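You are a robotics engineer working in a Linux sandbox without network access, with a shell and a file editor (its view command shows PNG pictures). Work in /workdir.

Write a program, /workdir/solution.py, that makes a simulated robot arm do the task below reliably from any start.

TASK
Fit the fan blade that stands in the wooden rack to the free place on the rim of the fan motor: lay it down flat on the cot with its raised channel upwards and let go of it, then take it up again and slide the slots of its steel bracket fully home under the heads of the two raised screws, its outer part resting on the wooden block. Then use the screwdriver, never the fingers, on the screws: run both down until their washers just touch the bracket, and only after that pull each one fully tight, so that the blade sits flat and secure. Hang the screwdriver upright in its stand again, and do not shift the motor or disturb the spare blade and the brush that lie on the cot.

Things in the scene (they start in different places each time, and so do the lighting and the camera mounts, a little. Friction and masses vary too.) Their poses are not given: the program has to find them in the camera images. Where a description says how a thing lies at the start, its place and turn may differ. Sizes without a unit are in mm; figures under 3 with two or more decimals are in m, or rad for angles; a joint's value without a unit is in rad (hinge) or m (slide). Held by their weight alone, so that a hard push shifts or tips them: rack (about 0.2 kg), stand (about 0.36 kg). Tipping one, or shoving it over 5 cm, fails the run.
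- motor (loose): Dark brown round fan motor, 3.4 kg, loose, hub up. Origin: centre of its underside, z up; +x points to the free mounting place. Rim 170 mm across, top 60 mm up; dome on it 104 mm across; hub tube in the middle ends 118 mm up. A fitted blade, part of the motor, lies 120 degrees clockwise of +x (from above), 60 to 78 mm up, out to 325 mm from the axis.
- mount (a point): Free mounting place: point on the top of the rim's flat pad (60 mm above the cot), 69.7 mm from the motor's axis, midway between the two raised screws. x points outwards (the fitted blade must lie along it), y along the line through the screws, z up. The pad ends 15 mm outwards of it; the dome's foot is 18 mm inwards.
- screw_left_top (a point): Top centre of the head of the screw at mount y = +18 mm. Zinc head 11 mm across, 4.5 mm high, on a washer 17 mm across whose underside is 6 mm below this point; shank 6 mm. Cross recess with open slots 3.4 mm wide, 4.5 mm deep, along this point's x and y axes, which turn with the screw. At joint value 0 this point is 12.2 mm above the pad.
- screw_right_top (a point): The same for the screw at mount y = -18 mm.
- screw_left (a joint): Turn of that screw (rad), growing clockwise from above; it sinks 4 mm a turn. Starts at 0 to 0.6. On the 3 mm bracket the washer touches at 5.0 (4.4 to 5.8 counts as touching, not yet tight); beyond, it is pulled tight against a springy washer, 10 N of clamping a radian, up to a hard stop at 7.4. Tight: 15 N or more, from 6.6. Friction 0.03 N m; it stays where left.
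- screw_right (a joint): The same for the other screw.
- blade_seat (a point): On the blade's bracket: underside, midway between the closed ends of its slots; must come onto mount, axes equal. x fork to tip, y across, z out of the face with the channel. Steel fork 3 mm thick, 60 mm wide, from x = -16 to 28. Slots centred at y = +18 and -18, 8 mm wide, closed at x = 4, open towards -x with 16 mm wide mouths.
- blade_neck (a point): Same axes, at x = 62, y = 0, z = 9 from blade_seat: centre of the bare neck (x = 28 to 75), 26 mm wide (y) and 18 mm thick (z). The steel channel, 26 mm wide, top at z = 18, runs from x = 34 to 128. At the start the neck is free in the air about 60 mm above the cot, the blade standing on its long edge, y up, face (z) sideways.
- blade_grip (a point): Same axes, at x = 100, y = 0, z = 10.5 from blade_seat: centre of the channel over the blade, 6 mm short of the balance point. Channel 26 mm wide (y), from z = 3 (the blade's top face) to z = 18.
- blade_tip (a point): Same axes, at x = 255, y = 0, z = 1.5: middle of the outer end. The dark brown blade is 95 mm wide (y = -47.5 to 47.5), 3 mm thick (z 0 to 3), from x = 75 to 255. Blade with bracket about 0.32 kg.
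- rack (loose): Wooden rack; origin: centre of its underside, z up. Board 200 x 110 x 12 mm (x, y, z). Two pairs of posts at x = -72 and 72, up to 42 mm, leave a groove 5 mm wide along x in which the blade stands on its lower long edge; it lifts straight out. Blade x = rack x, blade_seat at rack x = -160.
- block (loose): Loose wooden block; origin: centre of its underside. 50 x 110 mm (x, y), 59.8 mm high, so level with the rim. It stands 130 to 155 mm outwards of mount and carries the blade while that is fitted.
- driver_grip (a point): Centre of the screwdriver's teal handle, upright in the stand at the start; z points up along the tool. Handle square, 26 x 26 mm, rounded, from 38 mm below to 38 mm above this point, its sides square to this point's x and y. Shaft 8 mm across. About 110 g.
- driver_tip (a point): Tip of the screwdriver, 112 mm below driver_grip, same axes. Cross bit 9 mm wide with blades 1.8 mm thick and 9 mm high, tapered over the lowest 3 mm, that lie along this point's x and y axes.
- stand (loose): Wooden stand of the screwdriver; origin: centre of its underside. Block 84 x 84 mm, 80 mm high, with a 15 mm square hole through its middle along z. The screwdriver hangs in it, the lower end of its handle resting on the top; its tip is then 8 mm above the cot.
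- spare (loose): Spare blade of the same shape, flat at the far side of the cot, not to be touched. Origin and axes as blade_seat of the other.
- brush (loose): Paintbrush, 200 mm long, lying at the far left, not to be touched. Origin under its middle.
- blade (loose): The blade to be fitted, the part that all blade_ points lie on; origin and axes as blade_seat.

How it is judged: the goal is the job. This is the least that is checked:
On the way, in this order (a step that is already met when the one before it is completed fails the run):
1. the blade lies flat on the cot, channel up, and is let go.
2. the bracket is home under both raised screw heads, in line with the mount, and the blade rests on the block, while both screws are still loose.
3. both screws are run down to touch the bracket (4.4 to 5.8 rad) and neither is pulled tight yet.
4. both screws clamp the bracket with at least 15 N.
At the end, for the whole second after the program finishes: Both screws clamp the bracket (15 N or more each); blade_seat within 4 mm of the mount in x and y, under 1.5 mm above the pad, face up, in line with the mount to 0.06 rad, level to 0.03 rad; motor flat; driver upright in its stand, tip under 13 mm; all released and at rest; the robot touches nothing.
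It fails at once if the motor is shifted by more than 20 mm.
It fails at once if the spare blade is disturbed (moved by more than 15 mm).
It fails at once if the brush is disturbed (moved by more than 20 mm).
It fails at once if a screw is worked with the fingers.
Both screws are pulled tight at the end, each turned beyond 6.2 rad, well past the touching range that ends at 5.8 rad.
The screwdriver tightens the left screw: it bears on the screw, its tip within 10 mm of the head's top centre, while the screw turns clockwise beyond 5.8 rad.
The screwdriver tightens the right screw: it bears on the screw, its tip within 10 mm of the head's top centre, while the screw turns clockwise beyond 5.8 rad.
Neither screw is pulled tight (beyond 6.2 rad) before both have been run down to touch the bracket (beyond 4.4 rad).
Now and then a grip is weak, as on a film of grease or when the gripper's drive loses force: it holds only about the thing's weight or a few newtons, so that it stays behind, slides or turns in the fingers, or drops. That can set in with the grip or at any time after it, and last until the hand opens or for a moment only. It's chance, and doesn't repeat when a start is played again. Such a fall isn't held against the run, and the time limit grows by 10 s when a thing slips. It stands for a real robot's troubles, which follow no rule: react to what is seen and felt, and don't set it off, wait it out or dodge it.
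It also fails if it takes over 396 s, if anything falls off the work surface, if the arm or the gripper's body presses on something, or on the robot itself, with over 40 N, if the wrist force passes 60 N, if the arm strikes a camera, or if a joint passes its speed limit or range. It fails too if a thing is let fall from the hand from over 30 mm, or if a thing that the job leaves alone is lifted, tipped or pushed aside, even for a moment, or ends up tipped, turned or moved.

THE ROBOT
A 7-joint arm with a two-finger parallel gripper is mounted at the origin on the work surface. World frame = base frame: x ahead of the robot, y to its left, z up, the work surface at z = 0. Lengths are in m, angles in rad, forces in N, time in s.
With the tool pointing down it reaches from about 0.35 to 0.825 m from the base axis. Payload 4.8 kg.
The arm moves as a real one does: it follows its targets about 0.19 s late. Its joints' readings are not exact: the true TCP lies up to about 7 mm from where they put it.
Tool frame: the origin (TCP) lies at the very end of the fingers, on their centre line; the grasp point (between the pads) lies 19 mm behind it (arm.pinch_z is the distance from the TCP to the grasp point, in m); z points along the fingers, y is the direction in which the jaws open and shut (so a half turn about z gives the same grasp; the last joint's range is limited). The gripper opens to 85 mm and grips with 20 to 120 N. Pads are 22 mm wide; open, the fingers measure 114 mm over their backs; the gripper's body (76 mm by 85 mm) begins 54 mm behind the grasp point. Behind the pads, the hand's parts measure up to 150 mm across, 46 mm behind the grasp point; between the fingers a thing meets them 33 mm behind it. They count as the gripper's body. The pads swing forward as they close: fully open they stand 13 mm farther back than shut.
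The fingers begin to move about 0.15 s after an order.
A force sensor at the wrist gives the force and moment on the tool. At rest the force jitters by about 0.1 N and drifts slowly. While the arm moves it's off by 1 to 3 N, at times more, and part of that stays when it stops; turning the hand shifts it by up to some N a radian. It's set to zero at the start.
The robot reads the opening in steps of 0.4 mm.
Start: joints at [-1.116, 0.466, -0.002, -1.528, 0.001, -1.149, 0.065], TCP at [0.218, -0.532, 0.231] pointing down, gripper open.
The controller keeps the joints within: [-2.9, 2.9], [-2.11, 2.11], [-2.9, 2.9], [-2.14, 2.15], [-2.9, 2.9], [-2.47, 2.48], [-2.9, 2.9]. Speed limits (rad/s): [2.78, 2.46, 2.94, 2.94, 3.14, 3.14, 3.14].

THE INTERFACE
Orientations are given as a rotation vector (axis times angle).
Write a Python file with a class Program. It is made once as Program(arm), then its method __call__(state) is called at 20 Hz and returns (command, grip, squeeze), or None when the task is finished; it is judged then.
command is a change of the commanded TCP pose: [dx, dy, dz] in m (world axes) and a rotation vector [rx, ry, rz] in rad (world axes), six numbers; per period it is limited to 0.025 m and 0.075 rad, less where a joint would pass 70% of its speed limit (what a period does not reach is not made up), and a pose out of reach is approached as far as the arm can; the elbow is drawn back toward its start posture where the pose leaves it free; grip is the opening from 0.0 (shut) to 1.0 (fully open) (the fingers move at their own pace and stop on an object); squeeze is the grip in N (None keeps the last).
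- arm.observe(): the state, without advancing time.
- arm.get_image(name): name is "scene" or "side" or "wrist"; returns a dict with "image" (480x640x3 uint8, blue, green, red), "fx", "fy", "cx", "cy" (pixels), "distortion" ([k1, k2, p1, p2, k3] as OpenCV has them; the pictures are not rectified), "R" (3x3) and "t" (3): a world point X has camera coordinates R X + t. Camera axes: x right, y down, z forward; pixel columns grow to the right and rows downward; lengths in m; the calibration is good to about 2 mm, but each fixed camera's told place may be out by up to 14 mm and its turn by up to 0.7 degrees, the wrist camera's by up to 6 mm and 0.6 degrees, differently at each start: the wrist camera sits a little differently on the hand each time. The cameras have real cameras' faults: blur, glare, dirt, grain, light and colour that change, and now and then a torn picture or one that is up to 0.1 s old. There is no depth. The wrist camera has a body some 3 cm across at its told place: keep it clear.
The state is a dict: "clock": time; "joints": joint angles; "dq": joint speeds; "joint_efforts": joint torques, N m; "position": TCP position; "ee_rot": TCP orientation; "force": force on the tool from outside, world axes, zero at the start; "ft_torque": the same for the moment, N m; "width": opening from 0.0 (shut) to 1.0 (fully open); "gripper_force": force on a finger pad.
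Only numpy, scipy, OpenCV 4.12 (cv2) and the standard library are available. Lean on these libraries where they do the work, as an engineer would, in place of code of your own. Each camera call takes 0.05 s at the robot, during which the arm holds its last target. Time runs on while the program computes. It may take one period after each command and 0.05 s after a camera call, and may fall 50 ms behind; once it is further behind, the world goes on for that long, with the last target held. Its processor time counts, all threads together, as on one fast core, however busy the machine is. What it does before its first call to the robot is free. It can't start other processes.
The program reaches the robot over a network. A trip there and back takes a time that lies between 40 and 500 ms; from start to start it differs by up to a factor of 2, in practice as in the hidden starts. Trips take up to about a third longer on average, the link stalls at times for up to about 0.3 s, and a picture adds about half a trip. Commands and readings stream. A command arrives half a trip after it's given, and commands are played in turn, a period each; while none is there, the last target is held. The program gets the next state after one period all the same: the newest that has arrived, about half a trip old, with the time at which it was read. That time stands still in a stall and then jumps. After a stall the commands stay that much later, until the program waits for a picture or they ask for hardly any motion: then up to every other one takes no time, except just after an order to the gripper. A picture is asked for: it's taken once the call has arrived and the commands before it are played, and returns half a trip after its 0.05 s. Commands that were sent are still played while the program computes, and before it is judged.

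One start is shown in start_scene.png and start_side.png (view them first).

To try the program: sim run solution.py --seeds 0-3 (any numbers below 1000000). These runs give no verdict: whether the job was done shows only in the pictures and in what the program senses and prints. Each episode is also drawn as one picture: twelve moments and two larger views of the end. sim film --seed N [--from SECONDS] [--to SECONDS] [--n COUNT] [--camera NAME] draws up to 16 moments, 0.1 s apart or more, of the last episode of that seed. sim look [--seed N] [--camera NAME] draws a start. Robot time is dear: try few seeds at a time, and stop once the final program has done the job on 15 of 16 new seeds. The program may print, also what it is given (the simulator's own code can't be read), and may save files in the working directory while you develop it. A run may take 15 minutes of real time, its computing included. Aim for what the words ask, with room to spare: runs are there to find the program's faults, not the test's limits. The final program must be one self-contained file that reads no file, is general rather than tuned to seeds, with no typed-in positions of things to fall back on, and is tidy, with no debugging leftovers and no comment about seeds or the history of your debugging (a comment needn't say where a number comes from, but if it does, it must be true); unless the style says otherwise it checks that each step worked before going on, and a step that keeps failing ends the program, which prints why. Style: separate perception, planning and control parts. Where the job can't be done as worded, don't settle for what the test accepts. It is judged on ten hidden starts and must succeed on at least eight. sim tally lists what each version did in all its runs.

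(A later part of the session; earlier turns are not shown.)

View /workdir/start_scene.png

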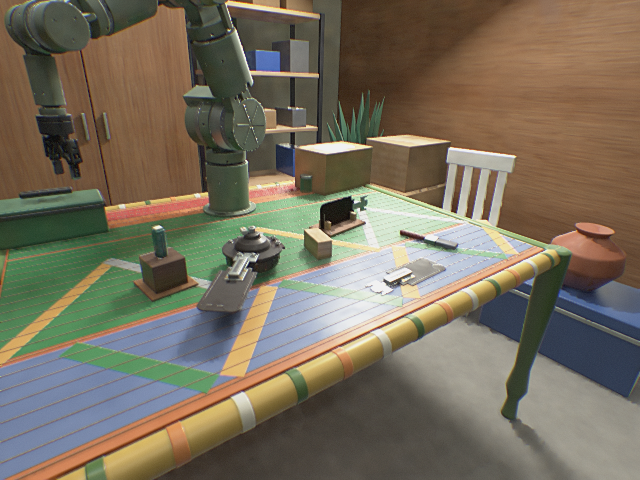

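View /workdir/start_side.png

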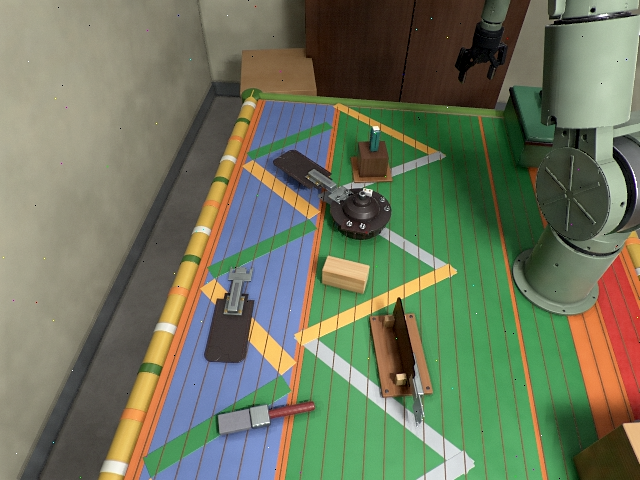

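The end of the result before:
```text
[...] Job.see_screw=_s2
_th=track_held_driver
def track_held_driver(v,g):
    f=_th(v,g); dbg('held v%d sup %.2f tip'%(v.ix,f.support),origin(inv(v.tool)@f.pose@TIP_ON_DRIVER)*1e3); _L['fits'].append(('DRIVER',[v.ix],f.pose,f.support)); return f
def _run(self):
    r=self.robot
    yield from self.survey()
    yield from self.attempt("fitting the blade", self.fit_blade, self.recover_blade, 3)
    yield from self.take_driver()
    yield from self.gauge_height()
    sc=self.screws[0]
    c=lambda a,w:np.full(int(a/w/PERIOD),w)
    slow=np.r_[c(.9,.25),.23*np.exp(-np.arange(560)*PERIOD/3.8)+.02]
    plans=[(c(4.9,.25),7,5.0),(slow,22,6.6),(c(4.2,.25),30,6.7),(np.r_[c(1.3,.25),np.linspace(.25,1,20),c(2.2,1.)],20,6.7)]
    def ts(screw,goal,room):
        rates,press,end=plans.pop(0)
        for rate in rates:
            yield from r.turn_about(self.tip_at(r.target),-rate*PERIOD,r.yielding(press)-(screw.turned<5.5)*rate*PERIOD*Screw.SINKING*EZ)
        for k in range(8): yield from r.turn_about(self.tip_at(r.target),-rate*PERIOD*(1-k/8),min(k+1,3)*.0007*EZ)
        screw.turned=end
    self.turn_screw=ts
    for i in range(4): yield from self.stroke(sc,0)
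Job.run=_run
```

```bash
cd /workdir/dev && cat pl2.py pl.py u.py show.py; python3 show.py d0 'range(0)' | tail -32; python3 pl2.py d0 105 240
```

View /workdir/pics/a.png

```text
from show import *
L=load(sys.argv[1]);l=[x for x in L['log'] if float(sys.argv[2])<=x[0]['clock']<=float(sys.argv[3])]
g=lambda k:np.array([x[0][k] for x in l]);t=g('clock');M=[P.pose(x[0]['position'],x[0]['ee_rot']) for x in l];tip=np.array([P.apply(m,(0,0,.108)) for m in M])*1e3
plot(t,[('tip',tip-np.median(tip,0),(-3,3)),('Fxy',g('force')[:,:2],(-12,12)),('Fz',g('force')[:,2],(-10,50)),('Mz',g('ft_torque')[:,2],(0,.36)),('yaw',np.unwrap([P.yaw_of(m) for m in M]),None)],H=270)
from show import *
L=load(sys.argv[1]);l=[x for x in L['log'] if float(sys.argv[2])<=x[0]['clock']<=float(sys.argv[3])]
g=lambda k:np.array([x[0][k] for x in l]);t=g('clock');T=np.array([x[1][:3,3] for x in l]);m=np.median(T,0)
plot(t,[('err',(g('position')-T)*1e3,(-3,3)),('xy meas,target',np.c_[g('position')[:,:2]-m[:2],T[:,:2]-m[:2]]*1e3,(-6,6)),('z',np.c_[g('position')[:,2],T[:,2]]*1e3,(round(m[2]*1e3)-9,round(m[2]*1e3)+9)),('F',g('force'),(-15,45)),('Mz',g('ft_torque')[:,2],(-.15,.45)),('dq',g('dq'),(-.15,.15))])
import pickle,cv2,numpy as np,sys
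sys.path.insert(0,'/workdir')
np.set_printoptions(precision=4,suppress=True,linewidth=170)
def ortho(c,cx,cy,z,yaw=0,w=.32,h=.16,r=.00025,grid=.02):
    A,B=np.meshgrid(np.arange(-w/2,w/2,r),np.arange(h/2,-h/2,-r))
    X=cx+A*np.cos(yaw)-B*np.sin(yaw);Y=cy+A*np.sin(yaw)+B*np.cos(yaw)
    P=np.stack([X,Y,np.full_like(X,z)],-1)@c['R'].T+c['t']
    uv=(P[...,:2]/P[...,2:]*[c['fx'],c['fy']]+[c['cx'],c['cy']]).astype('f4')
    o=cv2.remap(c['image'],uv,None,cv2.INTER_CUBIC)
    if grid:
      for a in np.arange(-20,21)*grid:
        cv2.putText(o,str(round(a*1e3)),(int((a+w/2)/r),12),0,.4,(0,0,255))
        cv2.putText(o,str(round(a*1e3)),(0,int((h/2-a)/r)),0,.4,(0,0,255))
        for b in np.arange(-20,21)*grid: cv2.drawMarker(o,(int(round((a+w/2)/r)),int(round((h/2-b)/r))),(0,0,255),0,5)
    return o
def tile(o,n,fn='/workdir/pics/a.png',f=1):
    o=list(o); H=max(i.shape[0] for i in o);W=max(i.shape[1] for i in o)
    o=[cv2.copyMakeBorder(i,0,H-i.shape[0],0,W-i.shape[1],0) for i in o]
    while len(o)%n:o.append(o[0]*0)
    im=np.vstack([np.hstack(o[i:i+n]) for i in range(0,len(o),n)])
    cv2.imwrite(fn,cv2.resize(im,None,fx=f,fy=f,interpolation=cv2.INTER_AREA))
def draw(P,view,items,f=2,crop=None):
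    g=255/max(np.percentile(view.image,97),60)
    im=cv2.resize(np.clip(view.image*g,0,255).astype('u1'),None,fx=f,fy=f,interpolation=cv2.INTER_CUBIC);al=[]
    for sh,T in items:
        p,_=view.edges_of(sh,T)
        for u in (view.project(P.apply(T,p))+.5)*f-.5: cv2.circle(im,tuple(np.round(u).astype(int)),1,(255,0,255),-1);al.append(u)
    if crop and al:
        c=((np.max(al,0)+np.min(al,0))/2); im=cv2.getRectSubPix(im,crop,(float(round(c[0]))+.5,float(round(c[1]))+.5))
    return im
def mkview(P,c,w,mount=None):
    T=np.eye(4);T[:3,:3]=c['R'];T[:3,3]=c['t'];cam=P.inv(T);tool=cam@P.inv(P.TOLD_CAMERA)
    return P.View(c,tool@(P.TOLD_CAMERA if mount is None else mount),tool,w)
def plot(t,rows,fn='/workdir/pics/a.png',W=1800,H=240):
    o=[]
    for name,Y,lim in rows:
        im=np.full((H,W,3),255,'u1');Y=np.array(Y).reshape(len(t),-1); lo,hi=lim or (Y.min(),Y.max())
        fx=lambda a:(a-t[0])/(t[-1]-t[0])*(W-1);fy=lambda a:(hi-a)/(hi-lo)*(H-1)
        for a in np.arange(np.ceil(t[0]),t[-1],max(1,round((t[-1]-t[0])/35))): cv2.line(im,(int(fx(a)),0),(int(fx(a)),H),(225,)*3);cv2.putText(im,'%d'%a,(int(fx(a)),H-4),0,.4,0)
        for a in np.linspace(lo,hi,7): cv2.line(im,(0,int(fy(a))),(W,int(fy(a))),(205,)*3);cv2.putText(im,'%.3g'%a,(0,int(fy(a))),0,.4,0)
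        for y,c in zip(Y.T,[(0,0,255),(0,160,0),(255,0,0),(0,0,0),(200,0,200),(0,180,220),(200,200,0)]): cv2.polylines(im,[np.c_[fx(t),fy(y).clip(-5,H+5)].astype('i4')],False,c,1,cv2.LINE_AA)
        cv2.putText(im,name,(60,15),0,.5,0);im[-1]=0;o.append(im)
    cv2.imwrite(fn,np.vstack(o))
from u import *
import P
def load(s):
    L=dict(log=[],views=[],fits=[],ev=[]);f=open(f'/workdir/data/r{s}.pkl','rb')
    while 1:
        try: k,x=pickle.load(f);L[k].append(x)
        except Exception: return L
def view(L,i):
    sh,c,t,op=L['views'][i][:4]; return P.View(sh,c,t,P.hand_solids(op))
def trace(L,a,b,k=2):
    for st,T,g,w in [l for l in L['log'] if a<=l[0]['clock']<=b][::k]:
        print('%.2f'%st['clock'],np.round(T[:3,3]*1e3,1),np.round((st['position']-T[:3,3])*1e3,1),'yaw %.3f %.3f'%(P.yaw_of(T),P.yaw_of(P.pose(rotvec=st['ee_rot']))),'F',np.round(st['force'],1),np.round(st['ft_torque'],2),'w %.1f %.0f'%(st['width']*85,st['gripper_force']),w[-30:])
if __name__=='__main__':
    L=load(sys.argv[1])
    if len(sys.argv)>2 and sys.argv[2]=='t': trace(L,float(sys.argv[3]),float(sys.argv[4]),int(sys.argv[5]))
    else:
        if len(sys.argv)<4: print('\n'.join(L['ev']))
        ix=eval(sys.argv[2]) if len(sys.argv)>2 else range(len(L['views']))
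        o=[]
        for i in ix:
            if i>=len(L['views']): break
            im=draw(P,view(L,i),[(getattr(P,n),T) for n,vs,T,_ in L['fits'] if i in vs and hasattr(P,n)][-4:],2 if len(ix)<=4 else 1); cv2.putText(im,'%d t=%.0f'%(i,L['views'][i][4]),(5,470),0,.7,(0,255,255),2);o.append(im)
        if o: tile(o,2 if len(o)<=4 else 3 if len(o)<13 else 4,f=1 if 4<len(o)<13 else .75)
86.2 take_driver fit HUNG_DRIVER v[10, 11] sup 0.76 d [0.05 0.   0.36] [0.59 0.43 0.52] at [ 469.39 -349.88  119.15]
99.6 held v12 sup 0.63 tip [ -0.87  -0.03 109.13]
105.2 touch (array([581.57, -60.2 , 169.68]), np.float64(5.2))
105.2 GAUGE 0.8223130728175904
109.9 held v13 sup 0.66 tip [ -1.93  -0.26 108.56]
109.9 cross v13 sup 0.79 [-0.63  0.24] dturn -0.00
109.9    SCREW left 0.40
117.7 SEATED [0.05 0.18 0.01]
139.5 held v14 sup 0.71 tip [ -0.23  -0.45 108.16]
139.5 cross v14 sup 0.81 [-2.22 -0.25] dturn 0.00
139.5    SCREW left 5.00
145.4 held v15 sup 0.67 tip [ -1.39  -0.58 108.82]
145.4 cross v15 sup 0.76 [-1.01  0.89] dturn 0.00
145.4    SCREW left 5.00
153.0 SEATED [-0.06  0.29 -0.  ]
186.7 held v16 sup 0.60 tip [ -1.42  -0.84 108.81]
186.7 cross v16 sup 0.75 [2.91 1.8 ] dturn 0.03
186.7    SCREW left 6.63
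190.8 held v17 sup 0.69 tip [ -1.4   -0.87 108.82]
190.8 cross v17 sup 0.75 [-0.95 -1.38] dturn 0.00
190.8    SCREW left 6.63
198.6 SEATED [-0.35 -0.02  0.07]
217.6 held v18 sup 0.70 tip [ -0.18  -0.95 108.19]
217.6 cross v18 sup 0.83 [ 3.37 -0.43] dturn -0.03
217.6    SCREW left 6.67
222.9 held v19 sup 0.71 tip [ -1.37  -0.99 108.4 ]
222.9 cross v19 sup 0.82 [-1.9   0.27] dturn -0.00
222.9    SCREW left 6.67
230.7 SEATED [-0.04 -0.24 -0.44]
241.2 held v20 sup 0.73 tip [ -0.    -0.96 108.49]
241.2 cross v20 sup 0.82 [ 2.81 -0.93] dturn -0.03
241.2    SCREW left 6.67
```

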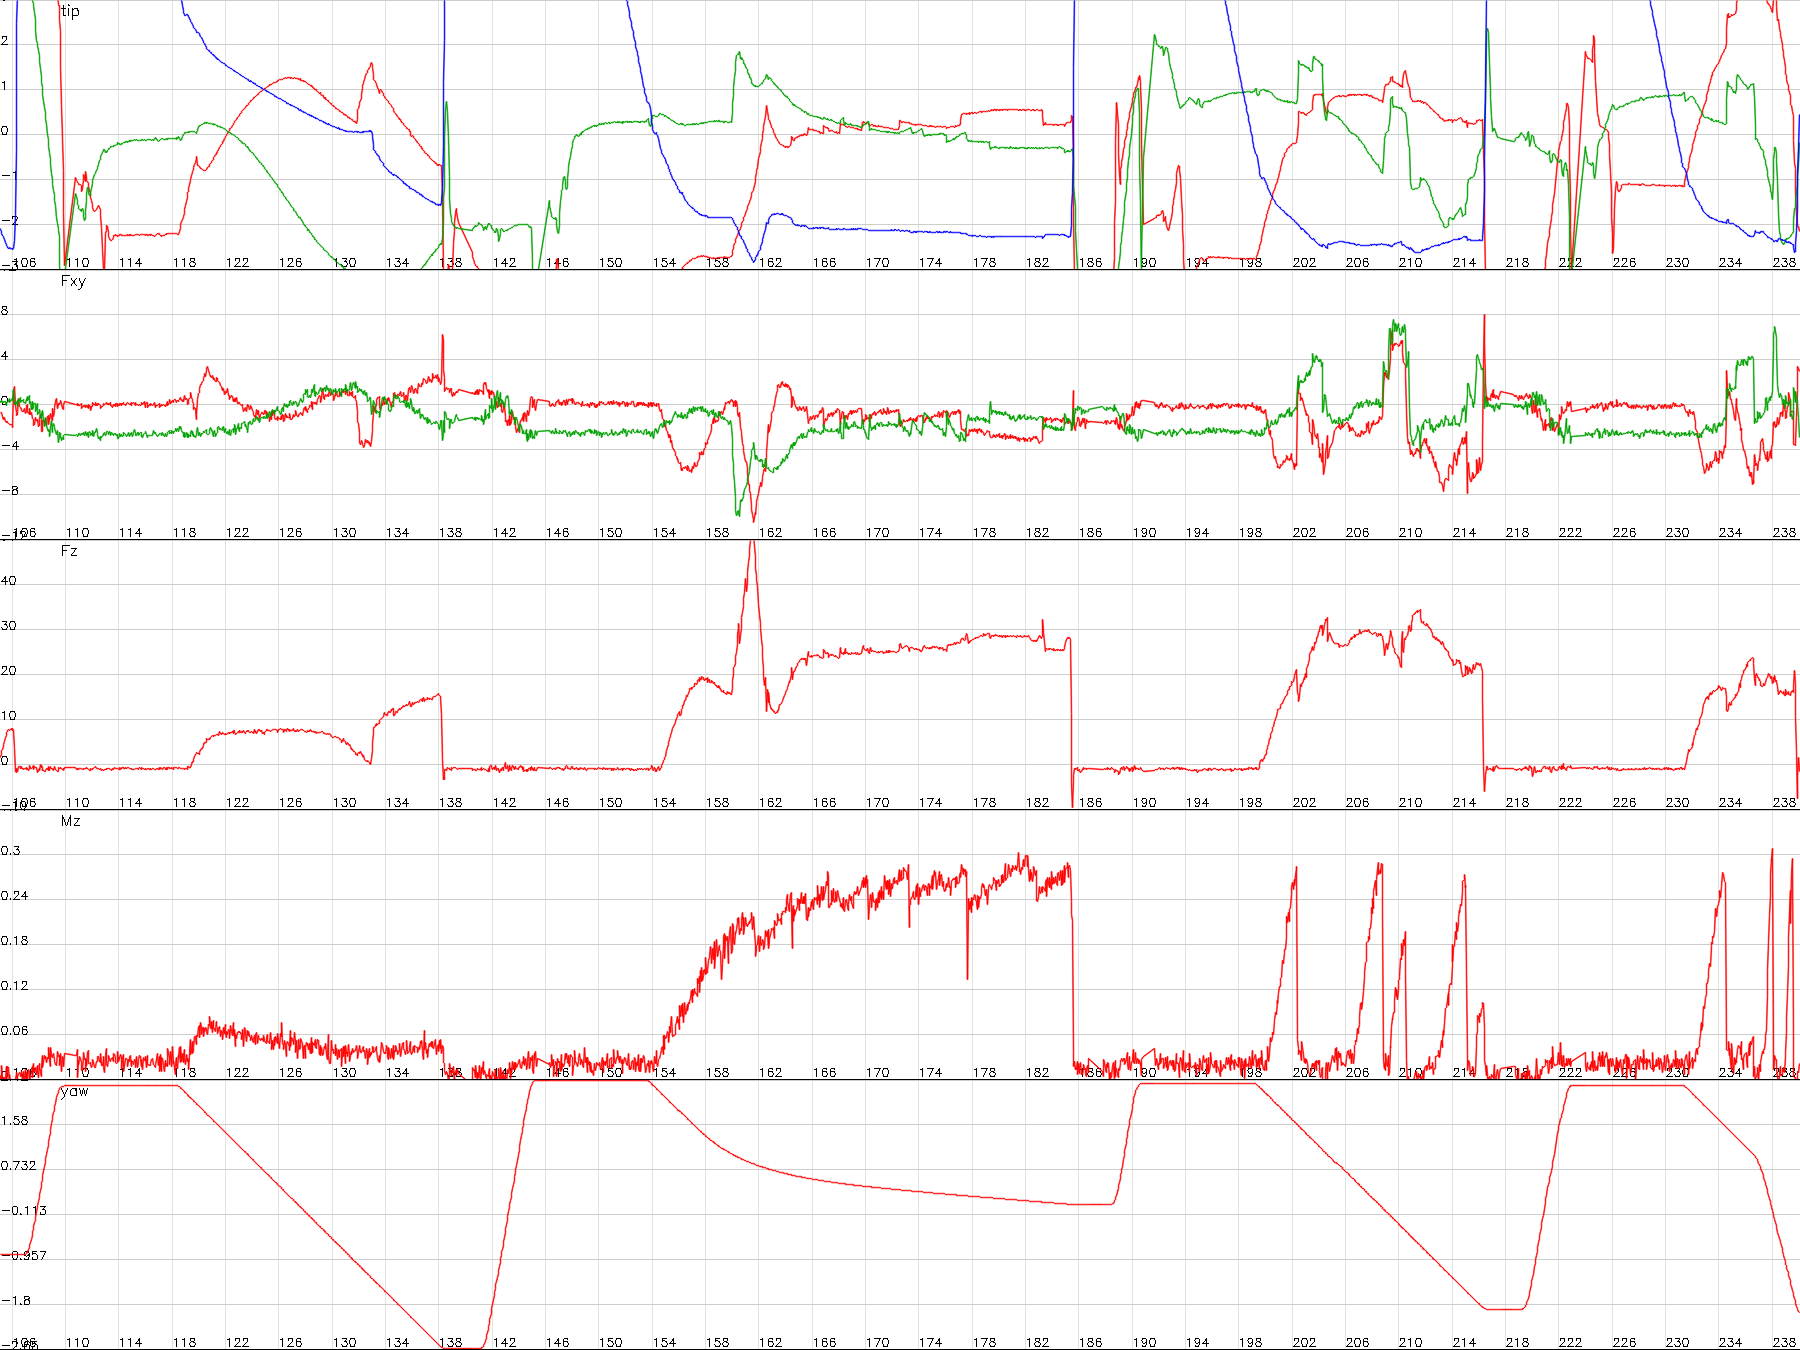

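```bash
cd /workdir/dev && python3 show.py d0 t 199 216 4; python3 show.py b3 'range(0)' | tail -50
```

```text
199.04 [555.9 -63.2 170.2] [-0.1 -0.5  1.5] yaw 2.234 2.359 F [-0.  -2.5 -1. ] [-0.08  0.01  0.02] w 25.2 71 stroke/ts/turn_about/step
199.25 [556.  -63.2 170.1] [-0.2 -0.4  1.4] yaw 2.184 2.354 F [-0.4 -2.8 -0.8] [-0.08  0.01  0.03] w 25.2 71 stroke/ts/turn_about/step
199.39 [556.  -63.2 169.9] [-0.2 -0.6  1.4] yaw 2.134 2.325 F [-0.2 -2.5 -1.2] [-0.08  0.01  0.02] w 25.2 71 stroke/ts/turn_about/step
199.62 [556.1 -63.2 169.7] [-0.  -0.4  1.2] yaw 2.084 2.271 F [-0.2 -2.9  0.8] [-0.11  0.09  0.03] w 25.2 71 stroke/ts/turn_about/step
199.84 [556.2 -63.2 169.6] [ 0.2 -0.4  1.3] yaw 2.034 2.214 F [-0.8 -2.7  1.2] [-0.08  0.1   0.01] w 25.2 71 stroke/ts/turn_about/step
200.04 [556.3 -63.2 169.4] [ 0.3 -0.4  1.3] yaw 1.984 2.164 F [-1.2 -2.1  2.3] [-0.02  0.21  0.01] w 25.2 72 stroke/ts/turn_about/step
200.21 [556.4 -63.3 169.3] [ 0.4 -0.4  1.4] yaw 1.934 2.122 F [-2.  -1.9  4.3] [0.05 0.42 0.02] w 25.2 72 stroke/ts/turn_about/step
200.44 [556.4 -63.3 169.1] [ 0.5 -0.5  1.4] yaw 1.884 2.064 F [-3.  -1.5  7. ] [0.12 0.8  0.05] w 25.2 72 stroke/ts/turn_about/step
200.62 [556.4 -63.3 168.9] [ 0.6 -0.5  1.4] yaw 1.834 2.018 F [-4.5 -1.8  8.5] [0.16 1.09 0.06] w 25.2 72 stroke/ts/turn_about/step
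200.82 [556.4 -63.3 168.8] [ 0.8 -0.6  1.5] yaw 1.784 1.968 F [-5.2 -1.8 10.6] [0.19 1.41 0.09] w 25.2 73 stroke/ts/turn_about/step
201.03 [556.4 -63.3 168.6] [ 1.  -0.6  1.6] yaw 1.734 1.916 F [-5.7 -0.9 12.4] [0.26 1.48 0.12] w 25.2 73 stroke/ts/turn_about/step
201.19 [556.4 -63.3 168.5] [ 1.2 -0.6  1.7] yaw 1.684 1.877 F [-5.4 -0.8 13.5] [0.28 1.4  0.14] w 25.2 73 stroke/ts/turn_about/step
201.43 [556.3 -63.3 168.3] [ 1.4 -0.6  1.8] yaw 1.634 1.816 F [-5.2 -1.1 14.7] [0.32 1.31 0.17] w 25.2 73 stroke/ts/turn_about/step
201.63 [556.3 -63.3 168.1] [ 1.5 -0.6  1.9] yaw 1.584 1.767 F [-4.6 -0.5 15.8] [0.34 1.25 0.21] w 25.2 73 stroke/ts/turn_about/step
201.82 [556.3 -63.3 168. ] [ 1.5 -0.6  2. ] yaw 1.534 1.721 F [-5.  -1.1 17.3] [0.4  1.33 0.23] w 25.2 73 stroke/ts/turn_about/step
202.03 [556.3 -63.3 167.8] [ 1.6 -0.6  2.1] yaw 1.484 1.667 F [-5.1 -0.7 18.2] [0.43 1.2  0.26] w 25.2 73 stroke/ts/turn_about/step
202.24 [556.2 -63.3 167.7] [ 1.6 -0.6  2.2] yaw 1.434 1.615 F [-5.6 -0.3 20.4] [0.46 1.33 0.27] w 25.2 73 stroke/ts/turn_about/step
202.43 [556.2 -63.3 167.6] [ 2.  -0.   2.3] yaw 1.384 1.566 F [ 2.1  2.5 15.4] [ 1.3  -1.02  0.04] w 25.2 73 stroke/ts/turn_about/step
202.64 [556.3 -63.3 167.4] [2.1 0.1 2.4] yaw 1.334 1.514 F [ 0.4  2.1 17.5] [ 1.24 -0.51  0.03] w 25.2 73 stroke/ts/turn_about/step
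202.76 [556.4 -63.3 167.2] [2.  0.1 2.5] yaw 1.284 1.485 F [ 0.4  1.9 18. ] [ 1.28 -0.47  0.04] w 25.2 74 stroke/ts/turn_about/step
203.01 [556.5 -63.2 167.1] [1.9 0.  2.6] yaw 1.234 1.423 F [-0.6  2.6 20.2] [ 1.32 -0.22  0.02] w 25.2 74 stroke/ts/turn_about/step
203.22 [556.5 -63.2 167. ] [ 1.9 -0.   2.6] yaw 1.184 1.371 F [-1.1  2.8 22.5] [1.36 0.11 0.01] w 25.2 74 stroke/ts/turn_about/step
203.42 [556.6 -63.2 166.9] [ 1.9 -0.2  2.6] yaw 1.134 1.321 F [-2.6  3.4 25.2] [1.45 0.43 0.01] w 25.2 74 stroke/ts/turn_about/step
203.65 [556.6 -63.1 166.9] [2.2 0.1 2.6] yaw 1.084 1.262 F [-2.4  3.8 26.4] [1.69 0.32 0.01] w 25.2 75 stroke/ts/turn_about/step
203.82 [556.6 -63.  166.8] [ 2.2 -0.   2.6] yaw 1.034 1.221 F [-3.   4.4 28.2] [1.7  0.47 0.03] w 25.2 75 stroke/ts/turn_about/step
204.01 [556.6 -63.  166.8] [ 2.2 -0.2  2.6] yaw 0.984 1.173 F [-3.8  4.  29.5] [1.69 0.76 0.03] w 25.2 75 stroke/ts/turn_about/step
204.21 [556.5 -62.9 166.8] [ 2.2 -0.3  2.5] yaw 0.934 1.123 F [-5.   3.4 31. ] [1.64 1.06 0.01] w 25.2 75 stroke/ts/turn_about/step
204.42 [556.5 -62.9 166.8] [ 2.  -1.2  2.5] yaw 0.884 1.070 F [-5.7  0.9 31.1] [ 0.58  1.3  -0.02] w 25.2 75 stroke/ts/turn_about/step
204.62 [556.4 -62.9 166.8] [ 1.9 -1.1  2.5] yaw 0.834 1.018 F [-2.7 -1.1 32.7] [ 0.06  0.45 -0.  ] w 25.2 76 stroke/ts/turn_about/step
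204.79 [556.4 -63.  166.8] [ 2.2 -1.1  2.5] yaw 0.784 0.976 F [-4.  -0.8 29.3] [0.1  0.88 0.01] w 25.2 75 stroke/ts/turn_about/step
204.79 [556.4 -63.1 166.8] [ 2.2 -1.   2.5] yaw 0.734 0.976 F [-4.  -0.8 29.3] [0.1  0.88 0.01] w 25.2 75 stroke/ts/turn_about/step
205.23 [556.4 -63.1 166.8] [ 2.3 -1.   2.6] yaw 0.684 0.867 F [-2.3 -1.7 26.9] [-0.16  0.15  0.04] w 25.2 75 stroke/ts/turn_about/step
205.44 [556.4 -63.2 166.8] [ 2.3 -0.9  2.7] yaw 0.634 0.836 F [-2.1 -1.7 26.8] [-0.18  0.08  0.04] w 25.2 75 stroke/ts/turn_about/step
205.61 [556.4 -63.3 166.8] [ 2.3 -0.9  2.7] yaw 0.584 0.798 F [-2.2 -1.5 26.4] [-0.16  0.04  0.03] w 25.2 75 stroke/ts/turn_about/step
205.79 [556.4 -63.4 166.7] [ 2.3 -0.9  2.7] yaw 0.534 0.753 F [-2.1 -1.4 26.3] [-0.15  0.    0.02] w 25.2 75 stroke/ts/turn_about/step
206.02 [556.4 -63.5 166.7] [ 2.2 -0.8  2.7] yaw 0.484 0.697 F [-1.7 -1.4 26.6] [-0.13  0.02  0.02] w 25.2 75 stroke/ts/turn_about/step
206.24 [556.4 -63.5 166.7] [ 2.3 -0.8  2.8] yaw 0.434 0.641 F [-2.1 -1.2 26.8] [-0.11  0.07  0.03] w 25.2 75 stroke/ts/turn_about/step
206.43 [556.4 -63.6 166.6] [ 2.3 -0.8  2.8] yaw 0.384 0.593 F [-2.3 -1.  28.2] [-0.03  0.12  0.02] w 25.2 75 stroke/ts/turn_about/step
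206.63 [556.4 -63.7 166.6] [ 2.3 -0.8  2.8] yaw 0.334 0.543 F [-2.4 -0.2 28.3] [0.08 0.25 0.03] w 25.2 75 stroke/ts/turn_about/step
206.84 [556.3 -63.8 166.6] [ 2.3 -0.7  2.7] yaw 0.284 0.491 F [-2.7 -0.  29. ] [0.15 0.32 0.05] w 25.2 75 stroke/ts/turn_about/step
207.03 [556.3 -63.9 166.6] [ 2.3 -0.7  2.8] yaw 0.234 0.445 F [-2.7 -0.1 29.4] [0.18 0.33 0.07] w 25.2 75 stroke/ts/turn_about/step
207.21 [556.3 -63.9 166.6] [ 2.4 -0.7  2.7] yaw 0.184 0.400 F [-2.5  0.  29.3] [0.19 0.31 0.09] w 25.2 75 stroke/ts/turn_about/step
207.43 [556.2 -64.  166.6] [ 2.4 -0.7  2.7] yaw 0.134 0.344 F [-2.4  0.2 29.8] [0.18 0.3  0.14] w 25.2 75 stroke/ts/turn_about/step
207.64 [556.2 -64.1 166.6] [ 2.4 -0.8  2.7] yaw 0.084 0.292 F [-2.1  0.3 29.6] [0.16 0.22 0.18] w 25.2 75 stroke/ts/turn_about/step
207.82 [556.2 -64.2 166.6] [ 2.4 -0.7  2.7] yaw 0.034 0.248 F [-2.5  0.4 29.5] [0.19 0.22 0.2 ] w 25.2 75 stroke/ts/turn_about/step
208.02 [556.1 -64.2 166.6] [ 2.5 -0.8  2.8] yaw -0.016 0.198 F [-1.7  0.2 28.9] [0.15 0.12 0.22] w 25.2 75 stroke/ts/turn_about/step
208.24 [556.1 -64.3 166.6] [ 2.5 -0.8  2.8] yaw -0.066 0.142 F [-1.7  0.  29.3] [0.12 0.11 0.27] w 25.2 75 stroke/ts/turn_about/step
208.44 [556.  -64.4 166.6] [ 2.5 -0.7  2.8] yaw -0.116 0.092 F [-1.4  0.1 28.7] [0.15 0.07 0.29] w 25.2 75 stroke/ts/turn_about/step
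208.64 [556.  -64.4 166.6] [ 2.5 -0.8  2.8] yaw -0.166 0.042 F [-1.3 -0.2 29.1] [ 0.08 -0.03  0.28] w 25.2 75 stroke/ts/turn_about/step
208.85 [555.9 -64.5 166.6] [ 2.7 -0.6  2.8] yaw -0.216 -0.011 F [ 1.5  3.8 27.2] [ 1.17 -1.01  0.03] w 25.2 75 stroke/ts/turn_about/step
209.03 [555.9 -64.5 166.6] [ 2.9 -0.1  2.8] yaw -0.266 -0.054 F [ 2.9  2.9 25.9] [ 0.9  -1.13  0.03] w 25.2 75 stroke/ts/turn_about/step
209.25 [556.  -64.4 166.5] [2.9 0.1 2.8] yaw -0.316 -0.110 F [ 2.4  4.5 26.8] [ 1.31 -1.16  0.01] w 25.2 75 stroke/ts/turn_about/step
209.43 [556.  -64.4 166.5] [2.9 0.6 2.8] yaw -0.366 -0.156 F [ 6.3  5.3 28.7] [ 1.6  -2.18  0.07] w 25.2 75 stroke/ts/turn_about/step
209.64 [556.1 -64.3 166.5] [2.7 0.3 2.9] yaw -0.416 -0.208 F [ 5.4  6.9 25.8] [ 2.1  -1.97  0.09] w 25.2 74 stroke/ts/turn_about/step
209.82 [556.2 -64.2 166.5] [2.6 0.2 2.9] yaw -0.466 -0.253 F [ 5.5  6.5 24.5] [ 2.07 -2.01  0.12] w 25.2 74 stroke/ts/turn_about/step
210.03 [556.2 -64.1 166.4] [2.5 0.1 3.1] yaw -0.516 -0.305 F [ 5.3  6.8 23.3] [ 2.03 -2.    0.13] w 25.2 74 stroke/ts/turn_about/step
210.22 [556.3 -63.9 166.3] [ 2.5 -0.   3.1] yaw -0.566 -0.353 F [ 5.4  6.4 26.6] [ 2.03 -2.04  0.18] w 25.2 74 stroke/ts/turn_about/step
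210.43 [556.3 -63.8 166.3] [ 2.7 -0.2  3.1] yaw -0.616 -0.403 F [ 3.6  7.1 27.9] [ 2.02 -1.36  0.18] w 25.2 75 stroke/ts/turn_about/step
210.64 [556.3 -63.7 166.3] [ 2.5 -0.7  3.1] yaw -0.666 -0.458 F [-2.9  3.6 28.7] [ 1.    0.59 -0.01] w 25.2 75 stroke/ts/turn_about/step
210.78 [556.2 -63.7 166.3] [ 2.6 -1.   3. ] yaw -0.716 -0.494 F [-3.4 -0.3 30.9] [-0.21  0.74 -0.02] w 25.2 75 stroke/ts/turn_about/step
211.01 [556.1 -63.7 166.3] [ 2.4 -1.8  3. ] yaw -0.766 -0.552 F [-4.4 -3.5 32.5] [-1.07  1.03 -0.01] w 25.2 75 stroke/ts/turn_about/step
211.23 [555.9 -63.8 166.3] [ 2.6 -1.7  3. ] yaw -0.816 -0.608 F [-4.3 -3.  33.5] [-0.99  1.06  0.01] w 25.2 75 stroke/ts/turn_about/step
211.41 [555.7 -63.9 166.3] [ 2.8 -1.6  2.9] yaw -0.866 -0.652 F [-3.9 -1.9 34.2] [-0.74  0.94 -0.01] w 25.2 76 stroke/ts/turn_about/step
211.63 [555.6 -64.  166.3] [ 3.  -1.3  3. ] yaw -0.916 -0.708 F [-4.2 -3.2 32.9] [-1.   0.9  0. ] w 25.2 75 stroke/ts/turn_about/step
211.82 [555.4 -64.1 166.3] [ 3.1 -1.2  3. ] yaw -0.966 -0.756 F [-3.3 -2.2 31.8] [-0.69  0.8   0.01] w 25.2 75 stroke/ts/turn_about/step
212.04 [555.3 -64.1 166.3] [ 3.2 -1.2  3. ] yaw -1.016 -0.810 F [-3.  -1.5 30.9] [-0.55  0.82  0.02] w 25.2 75 stroke/ts/turn_about/step
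212.22 [555.1 -64.1 166.3] [ 3.3 -1.3  3. ] yaw -1.066 -0.853 F [-4.1 -1.6 30.5] [-0.56  0.92  0.02] w 25.2 75 stroke/ts/turn_about/step
212.44 [555.  -64.2 166.3] [ 3.4 -1.5  3.1] yaw -1.116 -0.910 F [-4.2 -1.8 29.5] [-0.72  1.19  0.01] w 25.2 75 stroke/ts/turn_about/step
212.62 [554.8 -64.2 166.3] [ 3.5 -1.6  3.1] yaw -1.166 -0.955 F [-5.1 -2.1 28.5] [-0.75  1.32  0.01] w 25.2 75 stroke/ts/turn_about/step
212.79 [554.6 -64.2 166.3] [ 3.7 -1.6  3.1] yaw -1.216 -0.997 F [-5.7 -1.7 28.2] [-0.71  1.5   0.03] w 25.2 75 stroke/ts/turn_about/step
213.01 [554.4 -64.3 166.2] [ 3.8 -1.7  3.1] yaw -1.266 -1.051 F [-6.5 -1.8 27.4] [-0.62  1.76  0.03] w 25.2 75 stroke/ts/turn_about/step
213.24 [554.1 -64.3 166.2] [ 4.  -1.8  3.2] yaw -1.316 -1.110 F [-7.2 -1.6 27.3] [-0.58  2.07  0.04] w 25.2 74 stroke/ts/turn_about/step
213.44 [553.8 -64.3 166.2] [ 4.2 -1.9  3.2] yaw -1.366 -1.159 F [-6.9 -1.8 26. ] [-0.48  2.18  0.07] w 25.2 74 stroke/ts/turn_about/step
213.56 [553.6 -64.3 166.2] [ 4.5 -1.9  3.3] yaw -1.416 -1.189 F [-6.6 -1.3 25.4] [-0.39  2.03  0.1 ] w 25.2 74 stroke/ts/turn_about/step
213.79 [553.4 -64.4 166.1] [ 4.8 -1.7  3.4] yaw -1.466 -1.246 F [-5.3 -1.7 24. ] [-0.66  1.69  0.13] w 25.2 74 stroke/ts/turn_about/step
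214.04 [553.1 -64.4 166. ] [ 4.9 -1.7  3.5] yaw -1.516 -1.308 F [-6.2 -1.8 23.1] [-0.59  1.83  0.18] w 25.2 74 stroke/ts/turn_about/step
214.23 [552.9 -64.4 165.9] [ 5.2 -1.6  3.6] yaw -1.566 -1.356 F [-5.  -1.8 22.2] [-0.53  1.58  0.2 ] w 25.2 74 stroke/ts/turn_about/step
214.44 [552.7 -64.4 165.9] [ 5.4 -1.5  3.7] yaw -1.616 -1.407 F [-3.9 -1.8 22.8] [-0.57  1.15  0.21] w 25.2 74 stroke/ts/turn_about/step
214.64 [552.6 -64.4 165.8] [ 5.6 -1.4  3.7] yaw -1.666 -1.457 F [-3.5 -1.6 22.7] [-0.6   1.09  0.23] w 25.2 74 stroke/ts/turn_about/step
214.83 [552.4 -64.3 165.7] [ 5.6 -1.6  3.9] yaw -1.716 -1.505 F [-3.5 -0.6 19.5] [-0.21  1.08  0.27] w 25.2 74 stroke/ts/turn_about/step
215.01 [552.3 -64.3 165.5] [ 5.8 -1.4  4. ] yaw -1.766 -1.549 F [-3.5 -1.6 21.9] [-0.53  1.16  0.26] w 25.2 74 stroke/ts/turn_about/step
215.22 [552.1 -64.2 165.4] [ 5.9 -1.1  4.1] yaw -1.816 -1.604 F [-5.2  1.8 20.4] [0.4  1.7  0.02] w 25.2 74 stroke/ts/turn_about/step
215.43 [551.9 -64.1 167.5] [ 6.  -1.1  2. ] yaw -1.864 -1.656 F [-6.8  0.6 20.3] [0.08 2.11 0.01] w 25.2 74 stroke/ts/turn_about/step
215.61 [551.9 -64.1 175.9] [ 6.1 -1.1 -6.4] yaw -1.893 -1.700 F [-6.6  0.1 21.6] [-0.05  2.08  0.  ] w 25.2 74 stroke/ts/turn_about/step
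215.84 [551.9 -64.1 180.2] [  6.1  -0.8 -10.7] yaw -1.897 -1.757 F [-4.9  4.2 22.8] [1.14 1.65 0.06] w 25.2 74 stroke/look_from/move/step
75.9 cross v9 sup 0.98 [-0.21  0.26] dturn 0.13
75.9    SCREW right 0.43
83.1 take_driver fit STAND v[10, 11] sup 0.79 d [ 1.57 -0.57  1.4 ] [ 2.5  -0.5  -6.15] at [ 478.72 -386.66   -0.44]
83.1 take_driver fit HUNG_DRIVER v[10, 11] sup 0.83 d [-0.    0.03  0.04] [0.72 0.59 4.63] at [ 478.67 -387.01  117.79]
91.0 see_driver fit DRIVER v[12] sup 0.81 d [-0.86 -0.18 -2.67] [-1.43  1.41 -0.64] at [ 477.68 -387.33  270.98]
95.8 see_driver fit DRIVER v[13] sup 0.76 d [1.01 0.25 1.47] [ 0.54 10.88  0.1 ] at [492.59 -95.11 208.03]
95.8 cross v13 sup 0.96 [-0.37  0.65] dturn 0.03
95.8    SCREW left 0.04
107.1 touch (array([494.19, -94.41, 172.65]), np.float64(6.5))
107.1 DEPTH 4.952030143961839 tip in tool [ -1.23   0.03 108.19]
129.0 see_driver fit DRIVER v[14] sup 0.81 d [-0.    0.03 -0.05] [0.94 4.83 0.01] at [493.73 -96.5  205.3 ]
129.0 cross v14 sup 0.94 [-1.64  1.  ] dturn -0.10
129.0    SCREW left 4.14
134.5 see_driver fit DRIVER v[15] sup 0.69 d [0.47 0.07 0.85] [-0.03 -0.24 -0.33] at [492.77 -94.33 205.64]
134.5 cross v15 sup 0.97 [-2.26  1.25] dturn 0.00
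134.5    SCREW left 4.14
138.7 touch (array([491.74, -93.81, 173.8 ]), np.float64(1.9))
138.7 DEPTH 0.36767010373459086 tip in tool [ -1.26  -0.17 107.39]
146.8 see_driver fit DRIVER v[16] sup 0.75 d [0.13 0.13 0.33] [-0.6   1.05  0.21] at [493.29 -93.45 209.37]
146.8 cross v16 sup 0.97 [-2.42  1.54] dturn 0.65
146.8    SCREW left 5.70
149.9 see_driver fit DRIVER v[17] sup 0.73 d [ 0.07 -0.13  0.22] [-1.45 -2.08  1.37] at [ 528.05 -100.1   207.74]
149.9 cross v17 sup 0.96 [-1.93  1.73] dturn -0.03
149.9    SCREW right 0.40
159.8 touch (array([527.33, -98.64, 172.21]), np.float64(5.3))
159.8 DEPTH 3.7800642859245057 tip in tool [ -0.94   0.06 106.85]
183.5 see_driver fit DRIVER v[18] sup 0.66 d [-1.   -0.1  -0.74] [ 0.79 -9.36  0.61] at [ 528.68 -100.11  205.12]
183.5 cross v18 sup 0.95 [-1.21  1.94] dturn -0.10
183.5    SCREW right 4.95
188.5 see_driver fit DRIVER v[19] sup 0.69 d [ 0.48  0.02 -0.37] [ 0.72 14.81 -0.79] at [493.04 -95.43 203.21]
188.5 cross v19 sup 0.95 [-2.    1.03] dturn 0.00
188.5    SCREW left 5.70
198.3 touch (array([491.49, -93.37, 169.97]), np.float64(5.2))
198.3 DEPTH 3.744617458299487 tip in tool [ -2.08  -0.02 107.94]
216.7 see_driver fit DRIVER v[20] sup 0.70 d [-0.38  0.08  0.06] [ 0.43 -1.25 -1.11] at [493.87 -95.15 203.37]
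216.7 cross v20 sup 0.95 [-0.35  2.89] dturn -0.46
216.7    SCREW left 6.94
220.3 see_driver fit DRIVER v[21] sup 0.67 d [0.73 0.16 0.9 ] [-0.62  5.02 -0.34] at [489.35 -94.27 202.36]
220.3 cross v21 sup 0.87 [-0.11  1.59] dturn 0.03
220.3    SCREW left 6.97
228.8 touch (array([492.99, -92.97, 169.16]), np.float64(4.3))
228.8 DEPTH 2.80735307668642 tip in tool [ -2.13  -0.24 106.98]
241.8 see_driver fit DRIVER v[22] sup 0.74 d [ 0.16 -0.22  0.33] [-0.88  1.91 -0.85] at [493.72 -91.61 204.56]
241.8 cross v22 sup 0.92 [2.06 4.19] dturn -0.13
241.8    SCREW left 7.27
244.3 see_driver fit DRIVER v[23] sup 0.83 d [ 0.    0.19 -0.15] [0.29 0.76 0.47] at [532.73 -95.52 204.91]
244.3 cross v23 sup 0.86 [1.88 2.81] dturn 0.07
244.3    SCREW right 5.02
253.7 touch (array([533.06, -95.98, 169.34]), np.float64(5.2))
253.7 DEPTH 3.7053237352855097 tip in tool [ -2.26  -0.15 106.79]
```

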